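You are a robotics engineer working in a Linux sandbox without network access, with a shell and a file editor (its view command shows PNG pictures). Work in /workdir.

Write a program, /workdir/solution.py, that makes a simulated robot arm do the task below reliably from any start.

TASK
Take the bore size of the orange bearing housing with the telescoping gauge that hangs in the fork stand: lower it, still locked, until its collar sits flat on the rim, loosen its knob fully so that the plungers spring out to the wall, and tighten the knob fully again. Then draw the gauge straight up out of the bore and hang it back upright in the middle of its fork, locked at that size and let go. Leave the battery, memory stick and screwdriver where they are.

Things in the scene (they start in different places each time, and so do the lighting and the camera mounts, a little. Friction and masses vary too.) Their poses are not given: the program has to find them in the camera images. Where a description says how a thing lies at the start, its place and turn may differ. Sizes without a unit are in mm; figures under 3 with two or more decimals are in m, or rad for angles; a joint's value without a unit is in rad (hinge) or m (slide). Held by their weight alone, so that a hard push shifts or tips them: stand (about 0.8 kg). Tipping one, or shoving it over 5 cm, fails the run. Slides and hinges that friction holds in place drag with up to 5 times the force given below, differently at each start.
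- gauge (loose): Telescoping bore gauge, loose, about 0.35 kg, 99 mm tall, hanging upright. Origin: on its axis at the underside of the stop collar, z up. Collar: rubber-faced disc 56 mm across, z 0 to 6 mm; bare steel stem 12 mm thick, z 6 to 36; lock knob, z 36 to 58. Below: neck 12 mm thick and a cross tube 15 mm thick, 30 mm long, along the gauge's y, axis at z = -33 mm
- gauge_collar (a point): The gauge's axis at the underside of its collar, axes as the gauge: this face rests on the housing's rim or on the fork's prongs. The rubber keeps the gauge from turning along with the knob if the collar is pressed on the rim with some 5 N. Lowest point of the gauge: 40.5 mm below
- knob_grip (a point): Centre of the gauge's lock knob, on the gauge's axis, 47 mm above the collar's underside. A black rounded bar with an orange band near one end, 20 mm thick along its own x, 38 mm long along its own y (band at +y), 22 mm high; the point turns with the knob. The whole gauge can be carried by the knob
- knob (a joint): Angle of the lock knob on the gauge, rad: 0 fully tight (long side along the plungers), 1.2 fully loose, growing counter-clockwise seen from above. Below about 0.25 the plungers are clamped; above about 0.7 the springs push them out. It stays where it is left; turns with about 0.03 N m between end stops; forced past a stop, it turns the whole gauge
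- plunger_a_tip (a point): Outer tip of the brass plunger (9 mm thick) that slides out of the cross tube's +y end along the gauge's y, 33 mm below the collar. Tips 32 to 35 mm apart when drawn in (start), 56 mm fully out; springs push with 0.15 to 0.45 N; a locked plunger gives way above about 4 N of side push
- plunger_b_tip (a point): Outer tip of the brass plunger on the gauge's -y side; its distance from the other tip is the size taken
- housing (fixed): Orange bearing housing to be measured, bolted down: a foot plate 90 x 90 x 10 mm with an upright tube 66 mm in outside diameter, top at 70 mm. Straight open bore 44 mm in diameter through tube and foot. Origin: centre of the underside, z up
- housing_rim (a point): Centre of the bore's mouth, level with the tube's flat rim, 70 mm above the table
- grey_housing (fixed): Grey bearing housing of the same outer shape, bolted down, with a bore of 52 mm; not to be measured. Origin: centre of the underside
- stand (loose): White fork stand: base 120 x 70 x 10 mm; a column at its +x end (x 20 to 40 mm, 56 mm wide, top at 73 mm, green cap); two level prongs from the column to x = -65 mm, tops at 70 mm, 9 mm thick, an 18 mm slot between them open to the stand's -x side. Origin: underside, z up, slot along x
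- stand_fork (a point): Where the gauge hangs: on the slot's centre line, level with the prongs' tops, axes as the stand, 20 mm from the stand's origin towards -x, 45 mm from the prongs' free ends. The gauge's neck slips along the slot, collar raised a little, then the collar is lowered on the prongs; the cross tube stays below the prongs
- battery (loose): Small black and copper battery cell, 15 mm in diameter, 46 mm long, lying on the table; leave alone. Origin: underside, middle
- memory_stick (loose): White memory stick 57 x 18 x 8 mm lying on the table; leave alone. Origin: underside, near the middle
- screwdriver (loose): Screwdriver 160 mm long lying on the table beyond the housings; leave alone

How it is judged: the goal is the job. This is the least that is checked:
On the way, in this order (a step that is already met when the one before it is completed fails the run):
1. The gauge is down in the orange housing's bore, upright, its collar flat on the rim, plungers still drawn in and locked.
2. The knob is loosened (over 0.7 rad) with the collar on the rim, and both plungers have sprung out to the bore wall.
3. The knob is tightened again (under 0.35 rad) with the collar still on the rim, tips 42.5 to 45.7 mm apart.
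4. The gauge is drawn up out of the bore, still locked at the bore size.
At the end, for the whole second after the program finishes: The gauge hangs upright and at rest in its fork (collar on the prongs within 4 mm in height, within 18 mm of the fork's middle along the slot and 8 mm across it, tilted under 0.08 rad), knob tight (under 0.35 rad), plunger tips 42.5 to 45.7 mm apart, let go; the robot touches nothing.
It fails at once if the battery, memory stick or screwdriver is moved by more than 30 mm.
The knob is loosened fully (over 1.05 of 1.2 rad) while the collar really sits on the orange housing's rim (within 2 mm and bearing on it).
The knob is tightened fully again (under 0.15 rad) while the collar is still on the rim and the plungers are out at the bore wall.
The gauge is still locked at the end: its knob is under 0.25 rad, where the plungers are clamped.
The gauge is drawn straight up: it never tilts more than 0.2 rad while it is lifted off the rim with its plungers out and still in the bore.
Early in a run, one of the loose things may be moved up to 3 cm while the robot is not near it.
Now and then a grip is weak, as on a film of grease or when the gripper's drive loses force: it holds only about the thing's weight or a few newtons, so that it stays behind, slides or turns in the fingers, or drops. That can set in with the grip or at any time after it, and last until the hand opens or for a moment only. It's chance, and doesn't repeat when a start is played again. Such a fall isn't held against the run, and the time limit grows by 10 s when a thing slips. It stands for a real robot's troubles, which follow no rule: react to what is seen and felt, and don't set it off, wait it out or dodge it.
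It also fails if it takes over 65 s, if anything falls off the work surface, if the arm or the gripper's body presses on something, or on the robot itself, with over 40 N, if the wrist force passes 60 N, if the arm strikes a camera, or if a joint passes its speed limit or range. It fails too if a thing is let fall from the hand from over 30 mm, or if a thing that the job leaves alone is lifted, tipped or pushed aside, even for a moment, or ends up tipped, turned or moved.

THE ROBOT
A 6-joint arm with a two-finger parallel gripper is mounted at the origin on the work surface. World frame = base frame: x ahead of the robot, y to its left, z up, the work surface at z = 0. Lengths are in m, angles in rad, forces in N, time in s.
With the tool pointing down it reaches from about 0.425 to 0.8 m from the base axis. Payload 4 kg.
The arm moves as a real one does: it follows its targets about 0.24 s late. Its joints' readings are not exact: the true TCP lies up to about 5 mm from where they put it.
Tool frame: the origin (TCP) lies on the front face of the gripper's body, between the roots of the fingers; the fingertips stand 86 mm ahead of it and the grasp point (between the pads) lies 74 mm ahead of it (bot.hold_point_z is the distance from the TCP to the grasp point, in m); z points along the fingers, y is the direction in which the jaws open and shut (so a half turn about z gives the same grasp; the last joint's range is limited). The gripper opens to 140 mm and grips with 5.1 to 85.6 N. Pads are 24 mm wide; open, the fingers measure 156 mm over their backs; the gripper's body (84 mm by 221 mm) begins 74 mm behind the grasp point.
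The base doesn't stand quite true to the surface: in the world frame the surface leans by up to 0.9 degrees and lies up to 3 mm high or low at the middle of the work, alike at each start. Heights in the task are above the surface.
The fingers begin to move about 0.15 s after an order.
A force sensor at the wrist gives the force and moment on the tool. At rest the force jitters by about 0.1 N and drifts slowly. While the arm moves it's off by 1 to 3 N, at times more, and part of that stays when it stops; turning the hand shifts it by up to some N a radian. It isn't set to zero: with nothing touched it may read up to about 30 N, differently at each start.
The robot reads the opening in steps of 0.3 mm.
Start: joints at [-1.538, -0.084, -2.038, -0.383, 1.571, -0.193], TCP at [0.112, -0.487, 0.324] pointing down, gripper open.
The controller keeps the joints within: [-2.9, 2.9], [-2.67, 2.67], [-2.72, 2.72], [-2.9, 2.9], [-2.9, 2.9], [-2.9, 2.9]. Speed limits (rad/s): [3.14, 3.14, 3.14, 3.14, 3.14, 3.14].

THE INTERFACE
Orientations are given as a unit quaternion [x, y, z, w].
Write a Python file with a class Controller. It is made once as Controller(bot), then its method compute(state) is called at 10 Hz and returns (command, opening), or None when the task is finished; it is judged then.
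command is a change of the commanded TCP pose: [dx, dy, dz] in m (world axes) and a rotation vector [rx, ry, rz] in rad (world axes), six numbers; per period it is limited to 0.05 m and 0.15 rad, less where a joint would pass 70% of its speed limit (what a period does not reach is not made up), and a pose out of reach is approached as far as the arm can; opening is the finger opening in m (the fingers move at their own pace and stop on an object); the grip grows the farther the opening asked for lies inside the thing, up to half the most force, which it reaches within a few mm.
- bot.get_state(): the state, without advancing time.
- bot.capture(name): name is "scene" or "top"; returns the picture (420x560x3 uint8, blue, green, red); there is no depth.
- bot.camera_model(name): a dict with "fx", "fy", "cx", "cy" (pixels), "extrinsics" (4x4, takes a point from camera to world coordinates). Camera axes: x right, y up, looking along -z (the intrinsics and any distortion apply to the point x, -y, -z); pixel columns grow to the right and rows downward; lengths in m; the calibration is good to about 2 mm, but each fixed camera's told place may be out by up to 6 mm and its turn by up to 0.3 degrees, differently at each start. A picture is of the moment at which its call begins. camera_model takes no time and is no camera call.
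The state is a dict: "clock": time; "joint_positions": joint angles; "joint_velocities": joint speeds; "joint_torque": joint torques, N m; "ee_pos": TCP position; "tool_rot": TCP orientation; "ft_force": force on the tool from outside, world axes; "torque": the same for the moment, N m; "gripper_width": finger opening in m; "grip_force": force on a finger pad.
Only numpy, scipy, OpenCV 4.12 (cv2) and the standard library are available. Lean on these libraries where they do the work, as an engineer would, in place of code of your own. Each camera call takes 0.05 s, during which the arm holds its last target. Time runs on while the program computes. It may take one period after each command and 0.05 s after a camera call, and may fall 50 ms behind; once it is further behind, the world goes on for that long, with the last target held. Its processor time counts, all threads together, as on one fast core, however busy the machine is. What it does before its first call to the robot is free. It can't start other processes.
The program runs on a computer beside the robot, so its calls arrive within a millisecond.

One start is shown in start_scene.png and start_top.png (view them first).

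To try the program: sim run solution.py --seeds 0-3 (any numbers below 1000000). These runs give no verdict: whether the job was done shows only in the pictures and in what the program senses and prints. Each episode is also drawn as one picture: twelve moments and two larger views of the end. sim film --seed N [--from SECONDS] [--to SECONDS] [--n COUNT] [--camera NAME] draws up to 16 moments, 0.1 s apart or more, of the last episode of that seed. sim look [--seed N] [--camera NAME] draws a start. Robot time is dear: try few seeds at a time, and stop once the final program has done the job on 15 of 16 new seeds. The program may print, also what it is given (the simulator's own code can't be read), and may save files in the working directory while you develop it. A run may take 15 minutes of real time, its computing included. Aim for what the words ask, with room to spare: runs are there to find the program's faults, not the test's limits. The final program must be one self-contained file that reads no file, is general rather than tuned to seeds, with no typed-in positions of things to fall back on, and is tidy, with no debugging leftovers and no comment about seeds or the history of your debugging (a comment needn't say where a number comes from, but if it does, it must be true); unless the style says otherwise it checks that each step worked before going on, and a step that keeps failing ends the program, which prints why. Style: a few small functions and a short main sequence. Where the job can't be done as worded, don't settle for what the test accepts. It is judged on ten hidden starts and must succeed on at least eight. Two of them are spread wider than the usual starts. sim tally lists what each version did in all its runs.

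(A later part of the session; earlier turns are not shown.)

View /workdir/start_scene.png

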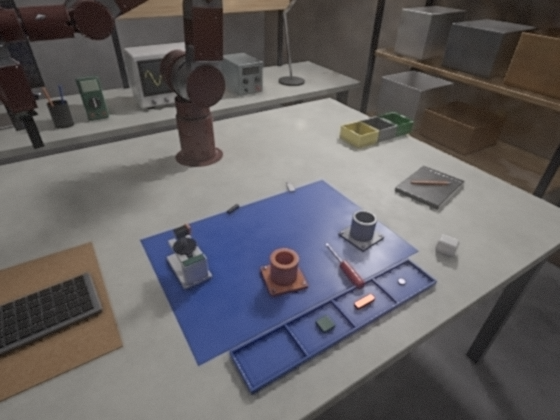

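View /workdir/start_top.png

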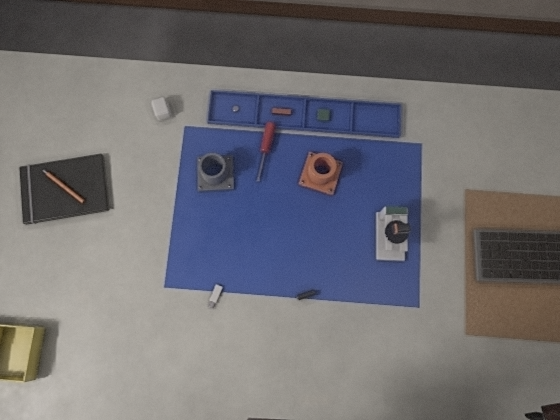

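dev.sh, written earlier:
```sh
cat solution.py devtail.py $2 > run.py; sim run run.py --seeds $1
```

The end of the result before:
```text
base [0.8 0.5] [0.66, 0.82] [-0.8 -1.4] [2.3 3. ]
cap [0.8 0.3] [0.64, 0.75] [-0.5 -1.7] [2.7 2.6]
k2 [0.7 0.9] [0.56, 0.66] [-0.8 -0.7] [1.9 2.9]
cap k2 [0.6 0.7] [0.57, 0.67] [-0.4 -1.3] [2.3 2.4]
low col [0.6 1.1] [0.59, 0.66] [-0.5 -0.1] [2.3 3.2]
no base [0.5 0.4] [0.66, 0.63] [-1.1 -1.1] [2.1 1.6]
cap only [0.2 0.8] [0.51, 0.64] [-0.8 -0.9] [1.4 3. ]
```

```bash
cd /workdir && cat -n solution.py | sed -n 1,300p
```

```bash
cd /workdir && cat -n solution.py | sed -n 300,620p; cat devtail.py; cat dev.sh; cat off.py
```

```text
     1	"""Take the orange housing's bore size with the telescoping gauge and hang the gauge back.
     2	
     3	Things are found by laying their edges over the pictures. The hand is found the same way in
     4	the scene camera, which ties that camera to the arm. The bore's middle, the supports and the
     5	knob's stops are felt. A pose is [x, y, z, yaw] in m and rad, with z above the work surface.
     6	"""
     7	import cv2
     8	import numpy as np
     9	from scipy.optimize import brute, minimize
    10	from scipy.spatial.transform import Rotation
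    11	
    12	cv2.setNumThreads(1)
    13	
    14	PERIOD = 0.1
    15	SURFACE_Z = -0.005      # the work surface in the arm's readings, measured by touching it
    16	ARM_OFFSET = 0.1        # the arm's plane passes the base axis at this distance
    17	LEVEL = 0.070           # height of the rim and of the prongs
    18	GRIP_HEIGHT = 0.045     # grasp point above the collar's underside
    19	TUBE_DEPTH = 0.0405     # lowest point of the gauge below the collar
    20	HOVER = 0.040           # open hand above its grip, clear of the knob
    21	LIFT = 0.009            # collar above its support, as in the slot
    22	CARRY = 0.065           # collar above LEVEL while carried
    23	SLOT_EXIT = 0.060       # from the fork's middle to where the cross tube clears the prongs
    24	SLID = 0.0045           # a gauge this much too low has slid in the fingers
    25	JAWS_OPEN = 0.046
    26	KNOB_TRAVEL = 1.2
    27	PRESSES = (16.0, 24.0)  # collar on the rim while the knob is turned, first and second try, N
    28	ATTEMPTS = 4
    29	NUDGES = (0.0, 0.0025, -0.0025)     # sideways shifts tried at an opening
    30	
    31	UP = np.array([0.0, 0.0, 1.0, 0.0])
    32	TURN = np.array([0.0, 0.0, 0.0, 1.0])
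    33	
    34	
    35	class Failure(Exception):
    36	    """The job cannot go on."""
    37	
    38	
    39	class Setback(Exception):
    40	    """A step did not work; the gauge is resting or gone, so the hand may open and try again."""
    41	
    42	
    43	def shifted(pose, x=0.0, y=0.0):
    44	    """The pose moved along its own axes."""
    45	    return np.r_[place(np.array([x, y, 0.0]), pose), pose[3]]
    46	
    47	
    48	def at_height(pose, z):
    49	    return np.r_[pose[:2], z, pose[3]]
    50	
    51	
    52	def place(points, pose):
    53	    c, s = np.cos(pose[3]), np.sin(pose[3])
    54	    return points @ np.array([[c, s, 0], [-s, c, 0], [0, 0, 1]]) + pose[:3]
    55	
    56	
    57	# ---- Shapes as the cameras see them: upright prisms in mm, later parts hiding earlier ones ----
    58	
    59	def prism(corners, z0, z1):
    60	    return np.array([[(x, y, z) for x, y in corners] for z in (z0, z1)]) / 1000
    61	
    62	
    63	def box(x0, x1, y0, y1, z0, z1):
    64	    return prism([(x0, y0), (x1, y0), (x1, y1), (x0, y1)], z0, z1)
    65	
    66	
    67	def disc(radius, z0, z1):
    68	    angles = np.linspace(0, 2 * np.pi, 36, endpoint=False)
    69	    return prism(radius * np.c_[np.cos(angles), np.sin(angles)], z0, z1)
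    70	
    71	
    72	HOUSING = [disc(33, -60, 0), disc(21.5, 0, 0)]
    73	STAND = [box(-60, 60, -35, 35, -70, -60), box(-45, 40, -26, -9, -9, 0),
    74	         box(-45, 40, 9, 26, -9, 0), box(40, 60, -28, 28, -60, 3)]
    75	COLLAR = disc(27, 4.5, 4.5)
    76	STEM = disc(6, 6, 36)
    77	KNOB = box(-10, 10, -19, 19, 36, 58)
    78	
    79	
    80	def hand_shape(width):
    81	    """Fingertips and gripper shell about the arm's pose."""
    82	    gap, tip = 500 * width, 1000 * GRIP_HEIGHT - 12
    83	    return [box(-gap - 6, -gap, -12, 12, tip, tip + 35), box(gap, gap + 6, -12, 12, tip, tip + 35),
    84	            box(-110, 110, -25, 25, tip + 108, tip + 205)]
    85	
    86	
    87	# ---- Seeing ----
    88	
    89	class View:
    90	    """A white-balanced picture with its camera."""
    91	
    92	    def __init__(self, bot, name):
    93	        image, model = np.float32(bot.capture(name)), bot.camera_model(name)
    94	        colours = image[::4, ::4].reshape(-1, 3)
    95	        bright = colours.min(axis=1) > np.percentile(colours.min(axis=1), 65)
    96	        self.image = image / np.median(colours[bright], axis=0)
    97	        frame = np.array(model["extrinsics"])
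    98	        lens = np.array([[model["fx"], 0, model["cx"]], [0, model["fy"], model["cy"]], [0, 0, 1]])
    99	        self.eye = frame[:3, 3]
   100	        self.matrix = lens @ np.diag([1, -1, -1]) @ frame[:3, :3].T
   101	
   102	    def pixel(self, points):
   103	        rays = (points - self.eye) @ self.matrix.T
   104	        return rays[..., :2] / rays[..., 2:]
   105	
   106	    def locate(self, pixel, yaw):
   107	        """The pose at LEVEL that is seen at this pixel."""
   108	        ray = np.linalg.solve(self.matrix, [*pixel, 1])
   109	        return np.r_[self.eye + ray * (LEVEL - self.eye[2]) / ray[2], yaw]
   110	
   111	    def colour(self, pixels):
   112	        return cv2.remap(self.image, np.float32(pixels), None, cv2.INTER_CUBIC)
   113	
   114	    def crosswise(self, pose, reach):
   115	        """A sideways and an upward pose step of this length, square to the line of sight."""
   116	        ray = pose[:3] - self.eye
   117	        sideways = np.cross(ray, [0, 0, 1])
   118	        return [np.r_[reach * v / np.linalg.norm(v), 0] for v in (sideways, np.cross(sideways, ray))]
   119	
   120	
   121	def outline(view, parts, pose, hiders):
   122	    """Pairs of close points on the parts' visible silhouettes and top edges."""
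   123	    solids = [place(part, pose) for part in parts] + list(hiders)
   124	    corners = [np.float32(view.pixel(solid)).reshape(-1, 2) for solid in solids]
   125	    pairs = []
   126	    for i, part in enumerate(parts):
   127	        points, seen = part.reshape(-1, 3), corners[i]
   128	        loops = [np.arange(part.shape[1], len(points))]
   129	        if np.ptp(points[:, 2]) > 0:
   130	            loops.append(cv2.convexHull(seen, returnPoints=False).ravel())
   131	        covers = [cv2.convexHull(c) for c in corners[i + 1:]]
   132	        for a, b in {tuple(sorted(edge)) for loop in loops for edge in zip(loop, np.roll(loop, 1))}:
   133	            count = max(1, int(np.linalg.norm(seen[b] - seen[a]) / 1.5))
   134	            for t in (np.arange(count) + 0.5) / count:
   135	                pixel = (seen[a] + t * (seen[b] - seen[a])).tolist()
   136	                if all(cv2.pointPolygonTest(cover, pixel, True) < -1 for cover in covers):
   137	                    pairs.append([points[a] + u * (points[b] - points[a]) for u in (t, t + 0.01)])
   138	    if not pairs:
   139	        raise Failure("a thing to be looked at is hidden from the camera")
   140	    return np.array(pairs)
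   141	
   142	
   143	def contrast(view, pairs, pose):
   144	    """How strongly the colour changes across an outline at this pose."""
   145	    here, ahead = view.pixel(place(pairs, pose)).transpose(1, 0, 2)
   146	    normal = (ahead - here)[:, ::-1] * [1, -1]
   147	    normal *= 0.9 / np.linalg.norm(normal, axis=1, keepdims=True)
   148	    inside, outside = view.colour([here + normal, here - normal])
   149	    return np.mean(np.sqrt(np.linalg.norm(inside - outside, axis=1) + 0.02))
   150	
   151	
   152	def fit(view, parts, pose, steps, hiders=(), grid=9):
   153	    """The pose, within about +-steps of the given one, at which the parts' edges show best."""
   154	    steps, count = np.array(steps), len(steps)
   155	    pairs = outline(view, parts, pose, hiders)
   156	
   157	    def cost(u):
   158	        return -contrast(view, pairs, pose + u @ steps)
   159	
   160	    start = brute(cost, [(-1, 1)] * count, Ns=grid, finish=None)
   161	    simplex = start + np.eye(count + 1, count) / grid
   162	    best = minimize(cost, start, method="Nelder-Mead", bounds=[(-1.5, 1.5)] * count,
   163	                    options={"initial_simplex": simplex, "xatol": 0.003})
   164	    return pose + best.x @ steps
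   165	
   166	
   167	def level(reach):
   168	    """Pose steps of this length along x and y."""
   169	    return [[reach, 0, 0, 0], [0, reach, 0, 0]]
   170	
   171	
   172	def spot_things(top):
   173	    """Rough poses of the rim, the gauge and the fork, by colour, on a 2 mm plan of the bench."""
   174	    x, y = np.mgrid[0.25:0.85:0.002, -0.5:0.5:0.002]
   175	    plan = top.colour(top.pixel(np.dstack([x, y, np.full_like(x, LEVEL)])))
   176	    b, g, r = cv2.split(plan)
   177	    orange = np.maximum(r - np.maximum(g, b), 0)
   178	    green = np.maximum(np.minimum(g - r, g - (r + b) / 2) - 0.02, 0)
   179	    dark = np.maximum(0.7 - plan.max(axis=2), 0)
   180	    radius = np.hypot(*np.mgrid[-90:91:2, -90:91:2])
   181	
   182	    def ring(feature, inner, outer):
   183	        kernel = np.float32((radius >= inner) & (radius <= outer))
   184	        return cv2.filter2D(feature, -1, kernel / kernel.sum())
   185	
   186	    def peak(score, least, name):
   187	        if score.max() < least:
   188	            raise Failure(f"the {name} is not in the top picture")
   189	        return np.array([x.flat[score.argmax()], y.flat[score.argmax()], LEVEL, 0])
   190	
   191	    rim = peak(ring(orange, 23, 36) - ring(orange, 72, 88), 0.1, "orange housing")
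   192	    on_white = (ring(dark, 0, 26) - ring(dark, 31, 40)) * ring(plan.min(axis=2), 31, 40)
   193	    gauge = peak(on_white * ring(green, 30, 75), 5e-5, "gauge in its stand")
   194	    near = ring(green, 0, 6) * (np.hypot(x - gauge[0], y - gauge[1]) < 0.09)
   195	    cap = near > 0.6 * near.max()
   196	    gauge[3] = np.arctan2(y[cap].mean() - gauge[1], x[cap].mean() - gauge[0])
   197	    return rim, gauge, shifted(np.r_[x[cap].mean(), y[cap].mean(), gauge[2:]], -0.05)
   198	
   199	
   200	def knob_yaw(top, gauge):
   201	    """The direction of the orange band across the knob's top."""
   202	    y, x = np.mgrid[-0.026:0.026:0.0005, -0.026:0.026:0.0005]
   203	    b, g, r = cv2.split(top.colour(top.pixel(np.dstack([x, y, np.full_like(x, 0.058)]) + gauge[:3])))
   204	    band = r * (r - np.maximum(g, b)) * (np.hypot(x, y) < 0.026)
   205	    moments = cv2.moments(np.maximum(band - 0.5 * band.max(), 0))
   206	    return np.arctan2(2 * moments["mu11"], moments["mu20"] - moments["mu02"]) / 2
   207	
   208	
   209	def find_collar(view, pose, steps, hand=(), grid=9):
   210	    return fit(view, [COLLAR], pose, steps, [place(STEM, pose), place(KNOB, pose), *hand], grid)
   211	
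   212	
   213	def shows_collar(view, pose):
   214	    """Whether the collar's dark face is at this pose."""
   215	    return np.percentile(view.colour(view.pixel(place(0.85 * COLLAR, pose))).max(axis=2), 75) < 0.6
   216	
   217	
   218	class Bench:
   219	    """The gauge, the fork and the rim: their poses, and their pixels in the scene picture."""
   220	
   221	    def __init__(self, bot):
   222	        top, side = View(bot, "top"), View(bot, "scene")
   223	        rim, gauge, fork = spot_things(top)
   224	        self.rim = fit(top, HOUSING, rim, level(0.012), grid=13)
   225	        self.gauge = find_collar(top, gauge, level(0.006))
   226	        self.gauge[3] = knob_yaw(top, self.gauge)
   227	        self.fork = fit(top, STAND, fork, [*level(0.008), 0.15 * TURN], self.gauge_solids())
   228	        shift = self.fit_stand(side, level(0.024), grid=21)
   229	        self.fork_pixel = side.pixel((self.fork + shift)[:3])
   230	        self.gauge_pixel = side.pixel((self.gauge + shift)[:3])
   231	        self.rim_pixel = side.pixel(fit(side, HOUSING, self.rim + shift, level(0.016), grid=15)[:3])
   232	
   233	    def gauge_solids(self):
   234	        return [place(part, self.gauge) for part in (COLLAR, STEM, KNOB)]
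   235	
   236	    def fit_stand(self, view, steps, hand=(), grid=9):
   237	        """How far the stand with the gauge in it appears from where it is taken to be."""
   238	        solids = [place(part, self.fork) for part in STAND] + self.gauge_solids()
   239	        return fit(view, solids, np.zeros(4), steps, hand, grid)
   240	
   241	    def anchor(self, view):
   242	        """Place all three by a view that is corrected to the arm."""
   243	        self.gauge = view.locate(self.gauge_pixel, self.gauge[3])
   244	        self.fork = view.locate(self.fork_pixel, self.fork[3])
   245	        x, y = view.locate(self.rim_pixel, 0)[:2]
   246	        # The hand strays within the arm's plane, so the size is taken square to that plane.
   247	        self.sizing_yaw = np.arctan2(y, x) - np.arcsin(ARM_OFFSET / np.hypot(x, y))
   248	        # The plungers have the least room, so they enter along what the camera judges best.
   249	        facing = np.arctan2(view.eye[1] - y, view.eye[0] - x)
   250	        self.rim = np.array([x, y, LEVEL, max(facing, self.sizing_yaw - 1.1)])
   251	
   252	    def at_rim(self, pose):
   253	        return np.linalg.norm((pose - self.rim)[:2]) < 0.04
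   254	
   255	
   256	def sight(arm):
   257	    """A scene view corrected to show the hand where the arm says it is, and the hand's solids."""
   258	    view, pose, parts = View(arm.bot, "scene"), arm.pose, hand_shape(arm.width)
   259	    seen = fit(view, parts, pose, view.crosswise(pose + 0.15 * UP, 0.016), grid=15)
   260	    view.eye = view.eye - (seen - pose)[:3]
   261	    return view, [place(part, pose) for part in parts]
   262	
   263	
   264	def sight_held(arm):
   265	    """A corrected view, and the held gauge's pose less the arm's; its z is zero unless it has slid."""
   266	    view, hand = sight(arm)
   267	    pose = arm.pose
   268	    steps = [view.crosswise(pose, 0.005)[0], 0.012 * UP]
   269	    offset = find_collar(view, pose - 0.008 * UP, steps, hand, grid=13) - pose
   270	    if offset[2] > -SLID:
   271	        offset[2] = 0.0
   272	    return view, offset
   273	
   274	
   275	def sight_resting(arm, bench):
   276	    """The pose of the gauge that was let go, on the rim or along the slot; its yaw is the hand's."""
   277	    view, hand = sight(arm)
   278	    if bench.at_rim(arm.pose):
   279	        guess, steps = view.locate(bench.rim_pixel, 0), level(0.010)
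   280	    else:
   281	        guess = shifted(view.locate(bench.fork_pixel, bench.fork[3]), -0.015)
   282	        steps = [shifted(guess, x=0.028) - guess, shifted(guess, y=0.004) - guess]
   283	    gauge = find_collar(view, guess, steps, hand, grid=19)
   284	    if not shows_collar(view, gauge):
   285	        raise Failure("the gauge is neither on the rim nor in its fork")
   286	    return np.r_[gauge[:3], arm.target[3]]
   287	
   288	
   289	# ---- Moving and feeling: generators that yield one command per period ----
   290	
   291	class Arm:
   292	    """Tool-down motion. The arm's pose is that of a gauge held in the middle of the pads."""
   293	
   294	    def __init__(self, bot):
   295	        self.bot, self.state = bot, bot.get_state()
   296	        self.target, self.opening = self.pose, JAWS_OPEN
   297	        self.zero = np.zeros(4)
   298	        self.holding = False
   299	
   300	    @property
```

```text
   300	    @property
   301	    def pose(self):
   302	        _, jaws, fingers = Rotation.from_quat(self.state["tool_rot"]).as_matrix().T
   303	        point = self.state["ee_pos"] + fingers * (self.bot.hold_point_z + GRIP_HEIGHT)
   304	        return np.r_[point, np.arctan2(-jaws[1], -jaws[0])] - SURFACE_Z * UP
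   305	
   306	    @property
   307	    def width(self):
   308	        return self.state["gripper_width"]
   309	
   310	    @property
   311	    def load(self):
   312	        """Force, and moment about z, since the last tare."""
   313	        return np.r_[self.state["ft_force"], self.state["torque"][2]] - self.zero
   314	
   315	    def step(self, change=(0.0, 0.0, 0.0, 0.0)):
   316	        self.target = self.target + change
   317	        yield np.r_[change[:3], 0, 0, change[3]], self.opening
   318	        if self.holding and self.width < 0.015:
   319	            raise Setback("the gauge slipped out of the fingers")
   320	
   321	    def wait(self, seconds):
   322	        for _ in range(round(seconds / PERIOD)):
   323	            yield from self.step()
   324	
   325	    def tare(self):
   326	        first = self.load
   327	        yield from self.step()
   328	        self.zero = self.zero + (first + self.load) / 2
   329	
   330	    def move(self, goal, speed=0.1, swing=False):
   331	        """Smooth move, straight or swinging round the base, at about this mean speed."""
   332	        start = self.target
   333	        seconds = 0.3 + max(np.linalg.norm((goal - start)[:3]) / speed, abs(goal[3] - start[3]) / 1.1)
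   334	        for u in (1 - np.cos(np.linspace(0, np.pi, round(seconds / PERIOD) + 1)[1:])) / 2:
   335	            point = start + u * (goal - start)
   336	            if swing:
   337	                radius = (1 - u) * np.hypot(*start[:2]) + u * np.hypot(*goal[:2])
   338	                point[:2] *= radius / np.hypot(*point[:2])
   339	            yield from self.step(point - self.target)
   340	
   341	    def settle(self):
   342	        """Come to rest in free space, and take over any offset between target and reading."""
   343	        yield from self.wait(0.3)
   344	        for _ in range(10):
   345	            before = self.pose
   346	            yield from self.step()
   347	            if np.linalg.norm((self.pose - before) * [1, 1, 1, 0.05]) < 0.0003:
   348	                break
   349	        if np.linalg.norm((self.pose - self.target) * [1, 1, 1, 0.03]) > 0.0015:
   350	            self.target = self.pose
   351	
   352	    def feel(self, goal, speed, limit):
   353	        """Move straight until a force that hinders passes the limit; returns whether one did."""
   354	        way = goal - self.target
   355	        length = np.linalg.norm(way[:3]) + 1e-9
   356	        heading, count = np.r_[way[:3] / length, 0], int(length / (speed * PERIOD)) + 1
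   357	        for _ in range(count):
   358	            yield from self.step(way / count)
   359	            if np.linalg.norm(self.load[:3]) > limit and heading @ self.load < -0.3 * limit:
   360	                yield from self.step(heading * (heading @ (self.pose - self.target)))
   361	                return True
   362	        return False
   363	
   364	
   365	# ---- The steps ----
   366	
   367	def find_things(arm):
   368	    """Survey the bench and go above the gauge; survey again if it has moved meanwhile."""
   369	    for _ in range(ATTEMPTS):
   370	        bench = Bench(arm.bot)
   371	        yield from arm.move(bench.gauge + HOVER * UP, speed=0.25, swing=True)
   372	        yield from arm.settle()
   373	        view, hand = sight(arm)
   374	        bench.anchor(view)
   375	        moved = bench.fit_stand(view, view.crosswise(bench.gauge, 0.008), hand)
   376	        if np.linalg.norm(moved) < 0.003 and shows_collar(view, bench.gauge):
   377	            return bench
   378	        print("The gauge has moved; stepping aside to look again.")
   379	        yield from arm.move(arm.target + [-0.05, -0.15, 0.04, 0], speed=0.25, swing=True)
   380	        yield from arm.settle()
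   381	    raise Failure("the gauge is never where it was seen")
   382	
   383	
   384	def pick_up(arm, gauge):
   385	    """Grip the knob and raise the gauge a little off its support."""
   386	    yield from arm.move(gauge + 0.030 * UP, speed=0.06)
   387	    yield from arm.move(gauge, speed=0.06)
   388	    yield from arm.settle()
   389	    yield from arm.tare()
   390	    for arm.opening in np.arange(0.034, 0.012, -0.003):
   391	        yield from arm.step()
   392	    arm.opening = 0.0
   393	    yield from arm.wait(0.2)
   394	    if not 0.018 < arm.width < 0.023 or arm.state["grip_force"] < 25:
   395	        raise Setback("no firm grip on the knob")
   396	    arm.holding = True
   397	    yield from arm.move(gauge + LIFT * UP, speed=0.02)
   398	    yield from arm.settle()
   399	    if arm.load[2] > -2.0 or sight_held(arm)[1][2] < 0:
   400	        yield from put_back(arm, "the gauge did not come up with the hand")
   401	    yield from arm.tare()
   402	
   403	
   404	def put_back(arm, why):
   405	    """Give up a poor grip, with the gauge lowered on the support below it."""
   406	    yield from arm.feel(at_height(arm.target, LEVEL), 0.008, 6.0)
   407	    raise Setback(why)
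   408	
   409	
   410	def set_down(arm, seat):
   411	    """Lower the collar gently on its support, which is expected at this arm pose."""
   412	    if not (yield from arm.feel(seat + 0.003 * UP, 0.015, 3.0)):
   413	        yield from arm.feel(seat - 0.005 * UP, 0.004, 2.5)
   414	
   415	
   416	def release(arm):
   417	    arm.holding, arm.opening = False, JAWS_OPEN
   418	    yield from arm.wait(0.4)
   419	    yield from arm.move(at_height(arm.target, LEVEL + HOVER))
   420	    yield from arm.settle()
   421	
   422	
   423	def carry(arm, goal):
   424	    """Rise, swing over to above the goal and look there; returns what sight_held does."""
   425	    yield from arm.move(at_height(arm.target, LEVEL + CARRY))
   426	    yield from arm.move(goal + CARRY * UP, speed=0.22, swing=True)
   427	    yield from arm.settle()
   428	    yield from arm.tare()
   429	    return sight_held(arm)
   430	
   431	
   432	def leave_fork(arm, bench):
   433	    if (yield from arm.feel(shifted(bench.fork, -SLOT_EXIT) + LIFT * UP, 0.04, 3.5)):
   434	        yield from arm.move(bench.fork + LIFT * UP, speed=0.04)
   435	        yield from put_back(arm, "the gauge dragged in the slot")
   436	    yield from arm.wait(0.3)
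   437	
   438	
   439	def enter_bore(arm, bench):
   440	    """Bring the cross tube well into the bore; returns the arm's height for a seated collar."""
   441	    for nudge in NUDGES:
   442	        view, offset = yield from carry(arm, bench.rim)
   443	        seat = shifted(view.locate(bench.rim_pixel, bench.rim[3]) - offset, y=nudge)
   444	        yield from arm.move(seat + (TUBE_DEPTH + 0.004) * UP, speed=0.04)
   445	        if not (yield from arm.feel(seat + (TUBE_DEPTH - 0.010) * UP, 0.008, 3.0)):
   446	            yield from arm.feel(seat + 0.014 * UP, 0.025, 3.0)
   447	            return seat[2]
   448	        print("The cross tube met the rim; looking again.")
   449	    raise Failure("the gauge does not go into the bore")
   450	
   451	
   452	def centre_in_bore(arm, yaw):
   453	    """Turn to this yaw, touch the wall on both sides of the cross tube and go midway."""
   454	    yield from arm.move(np.r_[arm.target[:3], yaw])
   455	    yield from arm.wait(0.2)
   456	    yield from arm.tare()
   457	    start, walls = arm.target, []
   458	    for side in (1, -1):
   459	        if not (yield from arm.feel(shifted(start, side * 0.020), 0.014, 2.5)):
   460	            raise Failure("the bore's wall is not felt")
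   461	        walls.append(arm.pose - start)
   462	    across = shifted(start, 1.0) - start
   463	    yield from arm.move(start + across * (across @ np.mean(walls, axis=0)), speed=0.03)
   464	
   465	
   466	def seat_collar(arm, height):
   467	    """Set the collar on the rim and press it down."""
   468	    yield from set_down(arm, at_height(arm.target, height))
   469	    if arm.pose[2] > LEVEL + SLID:
   470	        raise Setback("the gauge sits too low in the fingers")
   471	    for _ in range(25):
   472	        if arm.load[2] > 0.7 * PRESSES[0]:
   473	            return
   474	        yield from keep_pressed(arm, PRESSES[0])
   475	    raise Setback("the grip does not pass on the push")
   476	
   477	
   478	def keep_pressed(arm, press, turn=0.0):
   479	    """One period of holding the collar on the rim while the hand turns by this much."""
   480	    ease = np.clip(3e-5 * (arm.load[2] - press), -0.00025, 0.00025)
   481	    yield from arm.step(ease * UP + turn * TURN)
   482	    if arm.pose[2] < LEVEL - SLID:
   483	        raise Setback("the fingers slide down the knob")
   484	
   485	
   486	def turn_knob(arm, sense, press):
   487	    """Turn through the knob's travel (+1 loosens); returns whether it ran free to a stop there."""
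   488	    start, free = arm.pose[3], []
   489	    for _ in range(40):
   490	        travel, drag = sense * (arm.pose[3] - start), -sense * arm.load[3]
   491	        if travel < KNOB_TRAVEL - 0.12:
   492	            free.append((travel, drag))
   493	        else:
   494	            trend = np.polyfit(*np.transpose(free[-10:]), 1)    # the sensor drifts as the hand turns
   495	            stopped = drag > np.polyval(trend, travel) + 0.045 and arm.load[2] > 5
   496	            if stopped or travel > KNOB_TRAVEL + 0.15:
   497	                yield from arm.wait(0.3)
   498	                return stopped
   499	        yield from keep_pressed(arm, press, sense * (0.08 if travel < 0.76 else 0.025))
   500	    return False
   501	
   502	
   503	def take_size(arm):
   504	    """Loosen the knob fully and tighten it fully."""
   505	    for press in PRESSES:
   506	        loosened = yield from turn_knob(arm, +1, press)
   507	        tightened = yield from turn_knob(arm, -1, press)
   508	        if loosened and tightened:
   509	            return
   510	    raise Setback("the knob did not run from stop to stop")
   511	
   512	
   513	def draw_out(arm):
   514	    """Draw the gauge straight up, slowly at first, giving way to any push on a plunger."""
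   515	    start = arm.pose
   516	    plungers = shifted(start, y=1.0) - start
   517	    while arm.target[2] < LEVEL + TUBE_DEPTH:
   518	        rise = np.interp(arm.target[2] - start[2], [0.001, 0.010], [0.0004, 0.002])
   519	        push = plungers @ arm.load
   520	        yield from arm.step(rise * UP + 0.0001 * np.sign(push) * (abs(push) > 2.5) * plungers)
   521	
   522	
   523	def enter_fork(arm, bench):
   524	    """Bring the neck into the slot; returns the arm pose that hangs the gauge in the middle."""
   525	    for nudge in NUDGES:
   526	        view, offset = yield from carry(arm, shifted(bench.fork, -SLOT_EXIT))
   527	        seat = shifted(view.locate(bench.fork_pixel, bench.fork[3]) - offset, y=nudge)
   528	        entry = shifted(seat, -SLOT_EXIT) + LIFT * UP
   529	        yield from arm.move(entry, speed=0.06)
   530	        if not (yield from arm.feel(shifted(seat, -0.03) + LIFT * UP, 0.025, 3.5)):
   531	            return seat
   532	        print("The gauge met the prongs; looking again.")
   533	        yield from arm.move(entry)
   534	    raise Failure("the gauge does not go into its fork")
   535	
   536	
   537	def hang(arm, bench, seat):
   538	    """Set the gauge down in the fork's middle, let go and check that it hangs there."""
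   539	    if (yield from arm.feel(at_height(seat, arm.target[2]), 0.03, 3.5)):
   540	        yield from put_back(arm, "the gauge dragged in the slot")
   541	    yield from set_down(arm, seat)
   542	    yield from release(arm)
   543	    if np.linalg.norm((sight_resting(arm, bench) - bench.fork)[:2]) > 0.012:
   544	        raise Setback("the gauge does not hang in the fork's middle")
   545	
   546	
   547	def job(arm):
   548	    bench = yield from find_things(arm)
   549	    gauge = bench.gauge - 0.04 * TURN    # jaws that err clockwise cannot loosen the knob
   550	    sized = False
   551	    for _ in range(ATTEMPTS):
   552	        try:
   553	            yield from pick_up(arm, gauge)
   554	            in_bore, height, seat = bench.at_rim(gauge), LEVEL, bench.fork
   555	            if not in_bore and not sized:
   556	                yield from leave_fork(arm, bench)
   557	                height = yield from enter_bore(arm, bench)
   558	                if abs(bench.sizing_yaw - bench.rim[3]) > 0.7:
   559	                    yield from centre_in_bore(arm, bench.rim[3])
   560	            if in_bore or not sized:
   561	                yield from centre_in_bore(arm, bench.sizing_yaw)
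   562	                yield from seat_collar(arm, height)
   563	                yield from take_size(arm)
   564	                yield from draw_out(arm)
   565	                sized = True
   566	                seat = yield from enter_fork(arm, bench)
   567	            yield from hang(arm, bench, seat)
   568	            print("The gauge hangs in its fork, locked at the bore's size.")
   569	            return
   570	        except Setback as why:
   571	            print(f"Setback: {why}.")
   572	            yield from release(arm)
   573	            gauge = sight_resting(arm, bench)
   574	    raise Failure("too many setbacks")
   575	
   576	
   577	class Controller:
   578	    def __init__(self, bot):
   579	        self.arm = Arm(bot)
   580	        self.commands = job(self.arm)
   581	
   582	    def compute(self, state):
   583	        self.arm.state = state
   584	        try:
   585	            return next(self.commands, None)
   586	        except Failure as why:
   587	            print(f"Stopped: {why}.")
   588	            return None

# ---- development logging ----
import pickle, time
np.set_printoptions(precision=1, suppress=True, linewidth=200)
_fit = fit; _C = Controller; _V = View.__init__; FITS = []; VIEWS = []; LOG = []; NOTE = []
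def fit(view, parts, pose, steps, hiders=(), grid=9):
    r = _fit(view, parts, pose, steps, hiders, grid)
    pr = outline(view, parts, r, hiders)
    FITS.append((view.k, view.pixel(place(pr[:, 0], r)), r, contrast(view, pr, r), view.eye.copy()))
    return r
def _vi(self, bot, name):
    _V(self, bot, name); self.k = len(VIEWS)
    VIEWS.append(dict(name=name, image=self.image.astype(np.float16), eye=self.eye.copy(), matrix=self.matrix, state=bot.get_state()))
View.__init__ = _vi
class Controller(_C):
    def compute(s, st):
        a = s.arm; a.state = st
        g = s.commands; names = []
        while g is not None and hasattr(g, 'gi_code'):
            names.append(g.gi_code.co_name); g = g.gi_yieldfrom
        LOG.append(dict(st, pose=a.pose, target=a.target.copy(), load=a.load, open=a.opening, tag='/'.join(n for n in names[1:] if n != 'step')))
        r = None
        try:
            r = super().compute(st)
        finally:
            if r is None or st['clock'] > 64.7 and not hasattr(s, 'saved'):
                s.saved = 1
                F = lambda t: max([np.linalg.norm(l['load'][:2]) for l in LOG if l['tag'].startswith(t)] + [0])
                print(' | '.join(NOTE)); print('F out %.1f mouth %.1f probe %.1f in %.1f %.1f' % tuple(map(F, ('leave_fork', 'enter_bore/feel', 'centre_in', 'enter_fork/feel', 'hang/feel'))), 'min q3 %.2f' % min(l['joint_positions'][2] for l in LOG), 'q6 %.2f' % max(l['joint_positions'][5] for l in LOG))
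                n = 'data/r%d.pkl' % time.time_ns(); pickle.dump((LOG, VIEWS, FITS), open(n, 'wb')); print(n)
        return r
_sh = sight_held
def sight_held(arm):
    r = _sh(arm); NOTE.append('held %s dz %.1f' % (r[1][:2]*1e3, (FITS[-1][2]-arm.pose)[2]*1e3)); return r
_sr = sight_resting
def sight_resting(arm, b):
    r = _sr(arm, b); NOTE.append('rest %s' % (Rotation.from_euler('z', -b.fork[3]).apply((r-b.fork)[:3])[:2]*1e3)); return r
def _wrap(name):
    f = globals()[name]
    def g(arm, *a):
        p0 = arm.target; r = yield from f(arm, *a); t = arm.state['clock']
        if name == 'centre_in_bore': NOTE.append('%.0fs centre %s' % (t, (arm.target - p0)[:2]*1e3))
        if name == 'turn_knob': NOTE.append('turn %s %.2f' % (r, arm.pose[3]-p0[3]))
        if name in ('seat_collar', 'set_down'): NOTE.append('z %.1f' % (arm.pose[2]*1e3))
        if name == 'pick_up': NOTE.append('%.0fs w %.1f' % (t, arm.width*1e3))
        return r
    g.__code__ = g.__code__.replace(co_name='step'); globals()[name] = g
for _n in ('centre_in_bore', 'turn_knob', 'set_down', 'pick_up'): _wrap(_n)
cat solution.py devtail.py $2 > run.py; sim run run.py --seeds $1
import sys,glob,pickle,numpy as np
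import solution as S
from solution import *
np.set_printoptions(precision=1,suppress=True,linewidth=200)
class B: hold_point_z=.074
def mkview(v):
    w=View.__new__(View); w.image=np.float32(v['image']); w.eye=v['eye'].copy(); w.matrix=v['matrix']; return w
def mkarm(v):
    a=Arm.__new__(Arm); a.bot=B; a.state=v['state']; return a
def held_views():
    out=[]
    for k,f in enumerate(sorted(glob.glob('data/r*.pkl'))):
        log,views,fits=pickle.load(open(f,'rb'))
        for v in views[2:]:
            a=mkarm(v)
            if .018<a.width<.022 and a.pose[2]>.074: out.append((k,v))
    return out
class Bt:
    def __init__(s,d,k=0): s.d=d; s.k=k
    def capture(s,n): return s.d[n][s.k]
    def camera_model(s,n): return s.d[n+'_m']
def starts(): return {int(f[6:-4]):pickle.load(open(f,'rb')) for f in sorted(glob.glob('data/s*.pkl'))}
```

```bash
cd /workdir && python3 - <<'E'
s=open('solution.py').read()
s=s.replace('''STAND = [box(-60, 60, -35, 35, -70, -60), box(-45, 40, -26, -9, -9, 0),
         box(-45, 40, 9, 26, -9, 0), box(40, 60, -28, 28, -60, 3)]
''','''STAND_BASE = box(-60, 60, -35, 35, -70, -60)
FORK = [box(-45, 40, -26, -9, -9, 0), box(-45, 40, 9, 26, -9, 0), box(40, 60, -28, 28, -60, 3)]
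CAP = box(40, 59, -24, 24, 3, 3)
''')
s=s.replace("KNOB = box(-10, 10, -19, 19, 36, 58)","KNOB = box(-8.5, 8.5, -17.5, 17.5, 37.5, 56.5)     # less its rounded edges")
s=s.replace("fit(top, STAND, fork, [*level(0.008), 0.15 * TURN], self.gauge_solids())","fit(top, [STAND_BASE, *FORK], fork, [*level(0.008), 0.15 * TURN],\n                        self.gauge_solids())")
s=s.replace("for part in STAND] + self","for part in (*FORK, CAP)] + self")
s=s.replace("level(0.024), grid=21","level(0.030), grid=25")
s=s.replace("0.15 * UP, 0.016), grid=15","0.15 * UP, 0.018), grid=17")
s=s.replace("np.linalg.norm(moved) < 0.003","np.linalg.norm(moved) < 0.0045")
open('solution.py','w').write(s)
E
grep -n "STAND\b" solution.py; sh dev.sh 20,25,26,28
```

```text
seed 20: ran (48.98 s, 0.42 s of it while the program computed)
  peaks (forces smoothed over 0.04 s; joint_speed as a share of its limit): {'wrist_N': 23.98, 'joint_speed': 0.36}
  printed:
    The gauge hangs in its fork, locked at the bore's size.
    held [-0.5 -1.5] dz -3.5 | 8s w 19.9 | held [-0.8 -0.8] dz -0.5 | 21s centre [ 1.2 -1.1] | 26s centre [-1.7 -0.2] | z 70.3 | turn True 1.23 | turn True -1.28 | held [-0.4 -1.3] dz -1.5 | z 69.7 | rest [ 6.1 -1.7]
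    F out 0.7 mouth 0.6 probe 6.6 in 0.7 0.8 min q3 -2.24 q6 2.44
    data/r1799218275278457855.pkl
seed 25: ran (50.48 s, 0.42 s of it while the program computed)
  peaks (forces smoothed over 0.04 s; joint_speed as a share of its limit): {'wrist_N': 17.23, 'joint_speed': 0.4}
  printed:
    The gauge hangs in its fork, locked at the bore's size.
    held [-0.1 -0.6] dz -0.8 | 7s w 19.9 | held [0.1 0.1] dz 1.7 | 21s centre [ 4.  -4.2] | 26s centre [-1.4 -0.4] | z 71.1 | turn True 1.23 | turn True -1.28 | held [-0.3 -2.1] dz 0.6 | z 69.9 | rest [-0.5 -1.1]
    F out 1.1 mouth 0.5 probe 6.0 in 0.5 0.5 min q3 -2.45 q6 2.69
    data/r1799218278116210126.pkl
seed 26: ran (43.48 s, 0.53 s of it while the program computed)
  peaks (forces smoothed over 0.04 s; joint_speed as a share of its limit): {'wrist_N': 16.82, 'joint_speed': 0.41}
  printed:
    The gauge hangs in its fork, locked at the bore's size.
    held [-0.6 -2. ] dz -1.9 | 8s w 19.9 | held [-1.  -1.5] dz -1.2 | 21s centre [ 2.6 -0.5] | z 70.3 | turn True 1.20 | turn True -1.28 | held [-0.5 -1.7] dz 2.8 | z 69.9 | rest [1.3 0.2]
    F out 0.8 mouth 0.5 probe 7.2 in 0.7 0.4 min q3 -2.05 q6 2.01
    data/r1799218273987772432.pkl
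seed 28: ran (42.59 s, 0.44 s of it while the program computed)
  peaks (forces smoothed over 0.04 s; joint_speed as a share of its limit): {'wrist_N': 15.98, 'joint_speed': 0.26}
  printed:
    The gauge hangs in its fork, locked at the bore's size.
    held [-0.6 -1.7] dz -0.8 | 8s w 19.9 | held [-1.8 -3.1] dz -0.4 | 20s centre [ 1.  -0.2] | z 70.3 | turn True 1.23 | turn True -1.30 | held [-1.1 -3.3] dz 0.8 | z 70.1 | rest [ 2.6 -0.4]
    F out 1.1 mouth 0.5 probe 6.0 in 0.7 0.7 min q3 -2.05 q6 1.87
    data/r1799218272961158033.pkl
seed 20 drawn, picture: /workdir/pics/film_95_20.png
seed 25 drawn, picture: /workdir/pics/film_95_25.png
seed 26 drawn, picture: /workdir/pics/film_95_26.png
seed 28 drawn, picture: /workdir/pics/film_95_28.png
4 run
```

View /workdir/pics/film_95_20.png

```bash
cd /workdir && cat show.py; python3 show.py data/r1799218275278457855.pkl
```

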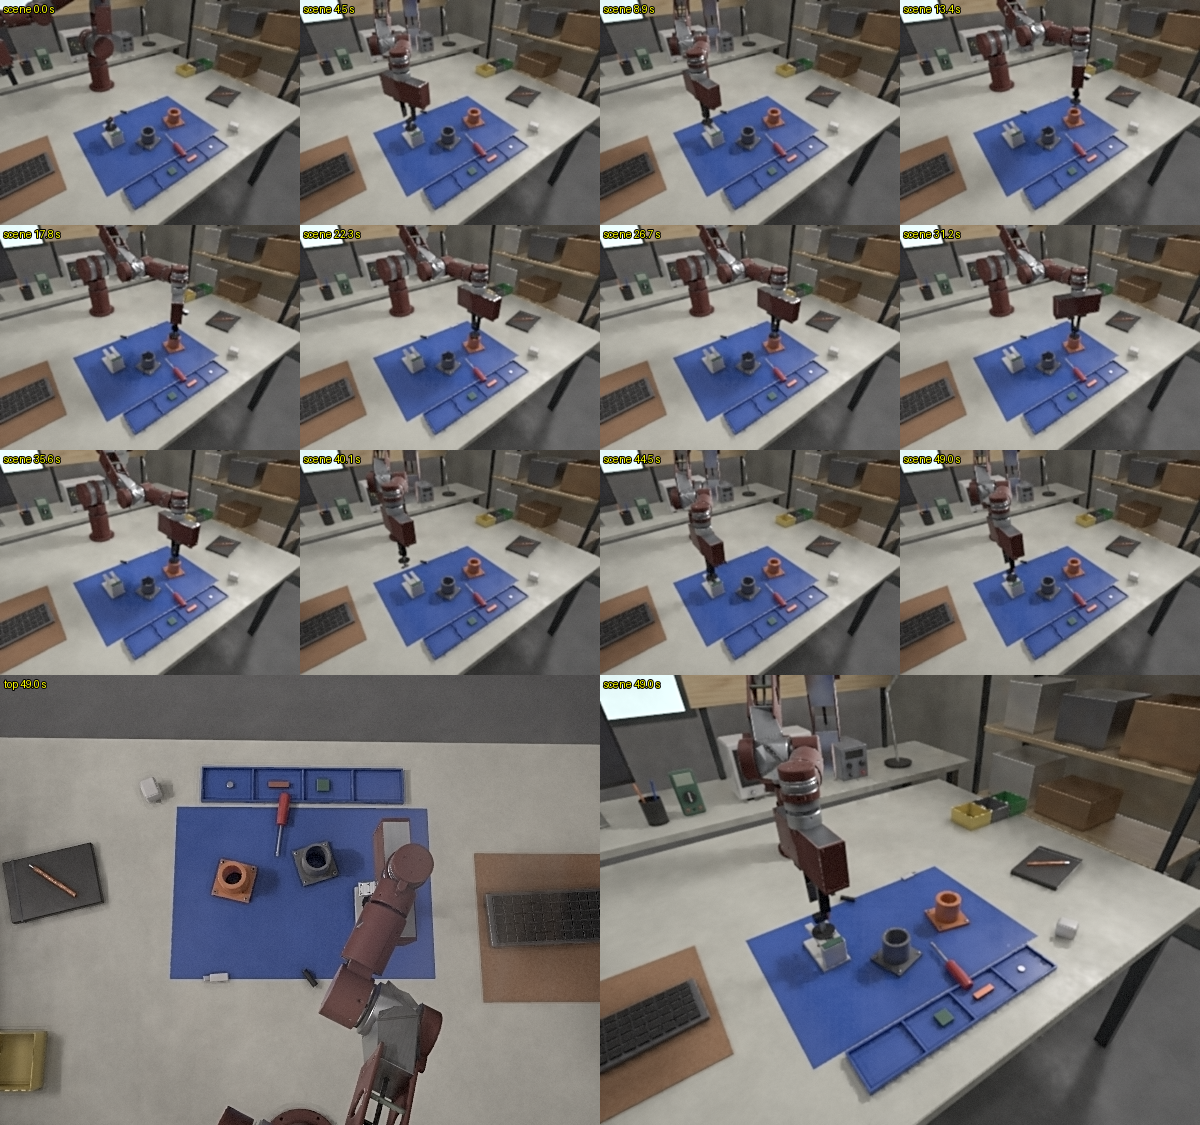

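```text
import sys,glob,pickle,cv2,numpy as np
f=sys.argv[1]
log,views,fits=pickle.load(open(f,'rb'))
I=[]
for k,v in enumerate(views):
    F=[x for x in fits if x[0]==k]
    groups=[[x] for x in F if k<2 and x[2][:3].any()] if k<2 else [F]
    for G in groups:
        if not G: continue
        P=np.vstack([x[1] for x in G]); c=G[-1][1].mean(0); R=32; S=5
        u0,v0=np.round(c).astype(int)-R
        im=cv2.resize(np.clip(np.float32(v['image'][max(v0,0):v0+2*R,max(u0,0):u0+2*R])*160,0,255).astype(np.uint8),(2*R*S,)*2,interpolation=cv2.INTER_CUBIC)
        for q in (P-[u0,v0]+.5)*S-.5: im[np.clip(int(round(q[1])),0,319),np.clip(int(round(q[0])),0,319)]=(0,255,255)
        cv2.putText(im,'%.1f '%v['state']['clock']+' '.join('%.2f'%x[3] for x in G),(3,14),0,.45,(0,255,0))
        I.append(im)
while len(I)%5: I.append(I[0]*0)
cv2.imwrite('/tmp/z.png',np.vstack([np.hstack(I[r:r+5]) for r in range(0,len(I),5)]))
if len(sys.argv)>2:
  for l in log:
    if not float(sys.argv[2])<=l['clock']<=float(sys.argv[3]): continue
    fm=lambda a,w,p:' '.join('%*.*f'%(w,p,x) for x in a)
    print('%5.2f %-16s'%(l['clock'],l['tag'][:16]),fm(l['target']*1e3,6,1),'|',fm((l['pose']-l['target'])*1e3,5,2),'|',fm(l['load'][:3],5,1),'%4.0f'%(l['load'][3]*1e3),'| %.1f %.0f'%(l['gripper_width']*1e3,l['grip_force']))
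```

View /tmp/z.png

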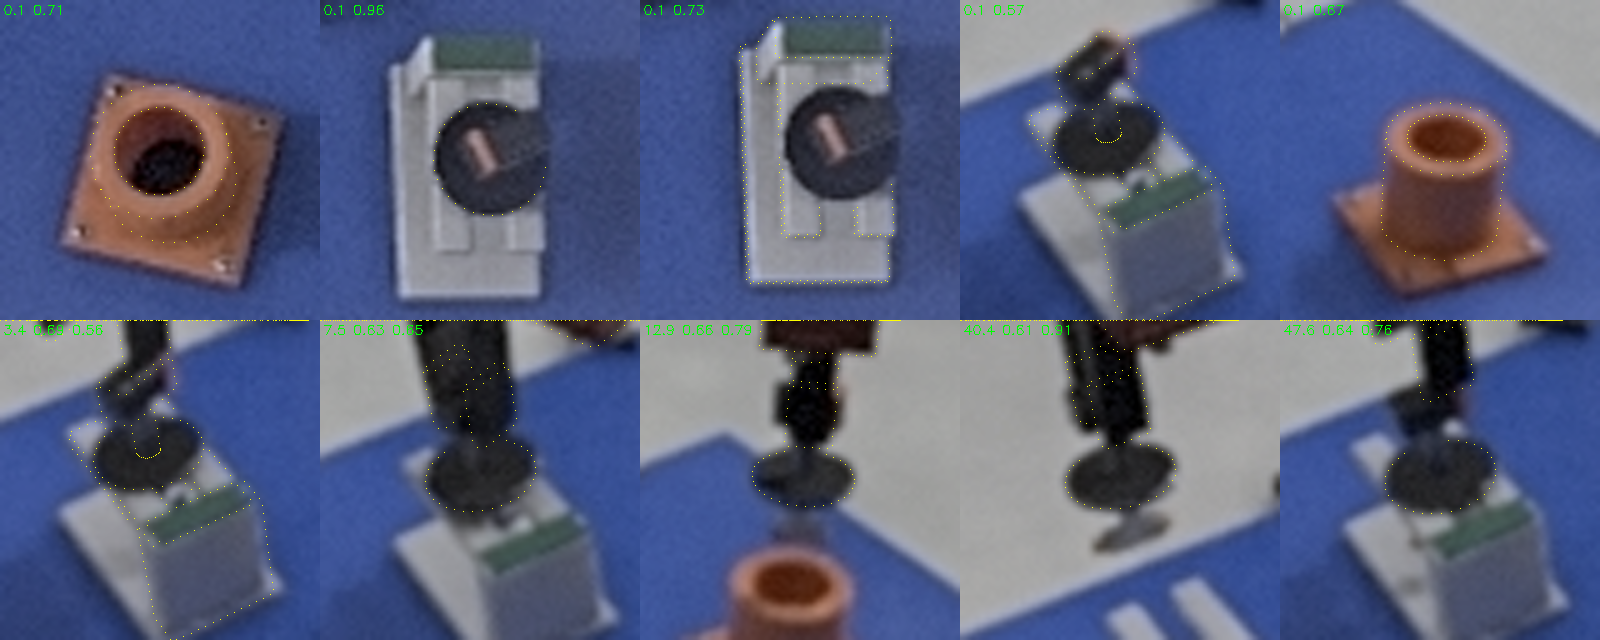

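```bash
cd /workdir && sed -i 's/^SLID = 0.0045 /SLID = 0.0055 /' solution.py && cat > weak_t.py <<'E'

# ---- development: slack fingers from a chosen moment until the hand opens ----
_C2 = Controller
class Controller(_C2):
    phase = 0; t0 = None
    def compute(s, st):
        if s.phase == 1: st = dict(st, grip_force=42.0)
        r = super().compute(st)
        if r is None: print('end', st['clock']); return r
        tag = LOG[-1]['tag']
        if s.phase == 0:
            if s.t0 is None and tag.startswith(TAG): s.t0 = st['clock']
            if s.t0 is not None and st['clock'] >= s.t0 + DELAY: s.phase = 1; print('slack at %.1f' % st['clock'], tag)
        if s.phase == 1:
            if r[1] > 0.04: s.phase = 2; print('opened at %.1f' % st['clock'])
            else: r = (r[0], max(r[1], 0.0208))
        return r
E
mk(){ (echo "TAG='$1'; DELAY=$2"; cat weak_t.py) > weak.py; }
mk take_size 1.0; sh dev.sh 29 weak.py; mk leave_fork 0.3; sh dev.sh 30 weak.py;  mk draw_out 1.5; sh dev.sh 31 weak.py
```

```text
seed 29: stopped at 65.00 s: out of time (65.0 s, 0.46 s of it while the program computed)
  peaks (forces smoothed over 0.04 s; joint_speed as a share of its limit): {'wrist_N': 50.86, 'joint_speed': 0.36}
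  printed:
    slack at 24.0 take_size/turn_knob/keep_pressed
    Setback: the fingers slide down the knob.
    opened at 26.5
    held [-0.  -0.7] dz -2.3 | 7s w 19.9 | held [0.4 0.6] dz -0.2 | 20s centre [ 0.6 -0.1] | z 70.5 | turn True 1.33 | rest [-74.1 375.1] | held [-0.2 -0.4] dz 0.1 | 32s w 20.3 | 37s centre [ 2.1 -0.3] | z 69.8 | turn False 1.40 | turn True -1.30 | turn True 1.28 | turn True -1.28 | held [-0.3 -4.4] dz -0.8 | z 69.2
    F out 0.8 mouth 0.5 probe 5.8 in 0.6 0.5 min q3 -2.50 q6 1.98
    data/r1799218385945983839.pkl
seed 29 drawn, picture: /workdir/pics/film_96_29.png
1 run
seed 30: ran (54.86 s, 0.41 s of it while the program computed)
  peaks (forces smoothed over 0.04 s; joint_speed as a share of its limit): {'wrist_N': 21.83, 'joint_speed': 0.36}
  printed:
    slack at 7.3 leave_fork/feel
    Setback: the gauge dragged in the slot.
    opened at 8.6
    The gauge hangs in its fork, locked at the bore's size.
    held [-0.2 -2.3] dz 0.6 | 7s w 19.9 | rest [ 2.4 -0.8] | held [0.  0.4] dz 1.5 | 14s w 19.9 | held [1.5 1.6] dz 1.1 | 28s centre [ 1.8 -1.6] | 32s centre [-0.2 -0. ] | z 71.2 | turn True 1.15 | turn True -1.30 | held [0.1 0.9] dz -0.8 | z 69.9 | rest [-1.3 -0.5]
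    F out 3.8 mouth 0.6 probe 5.5 in 0.8 0.6 min q3 -2.26 q6 2.44
    data/r1799218411106555049.pkl
    end 53.4417
seed 30 drawn, picture: /workdir/pics/film_97_30.png
1 run
seed 31: ran (43.44 s, 0.49 s of it while the program computed)
  peaks (forces smoothed over 0.04 s; joint_speed as a share of its limit): {'wrist_N': 17.48, 'joint_speed': 0.34}
  printed:
    slack at 29.5 draw_out
    opened at 40.2
    Stopped: the gauge is neither on the rim nor in its fork.
    held [-0.6 -2.3] dz -1.7 | 8s w 19.9 | held [-1.7 -2.7] dz 1.2 | 20s centre [-0.4  0.1] | z 70.4 | turn True 1.18 | turn True -1.28 | held [-1.8 -7.3] dz 7.2 | z 65.9
    F out 0.9 mouth 0.6 probe 5.6 in 0.6 0.6 min q3 -2.05 q6 1.91
    data/r1799218433297006106.pkl
    end 42.0083
seed 31 drawn, picture: /workdir/pics/film_98_31.png
1 run
```

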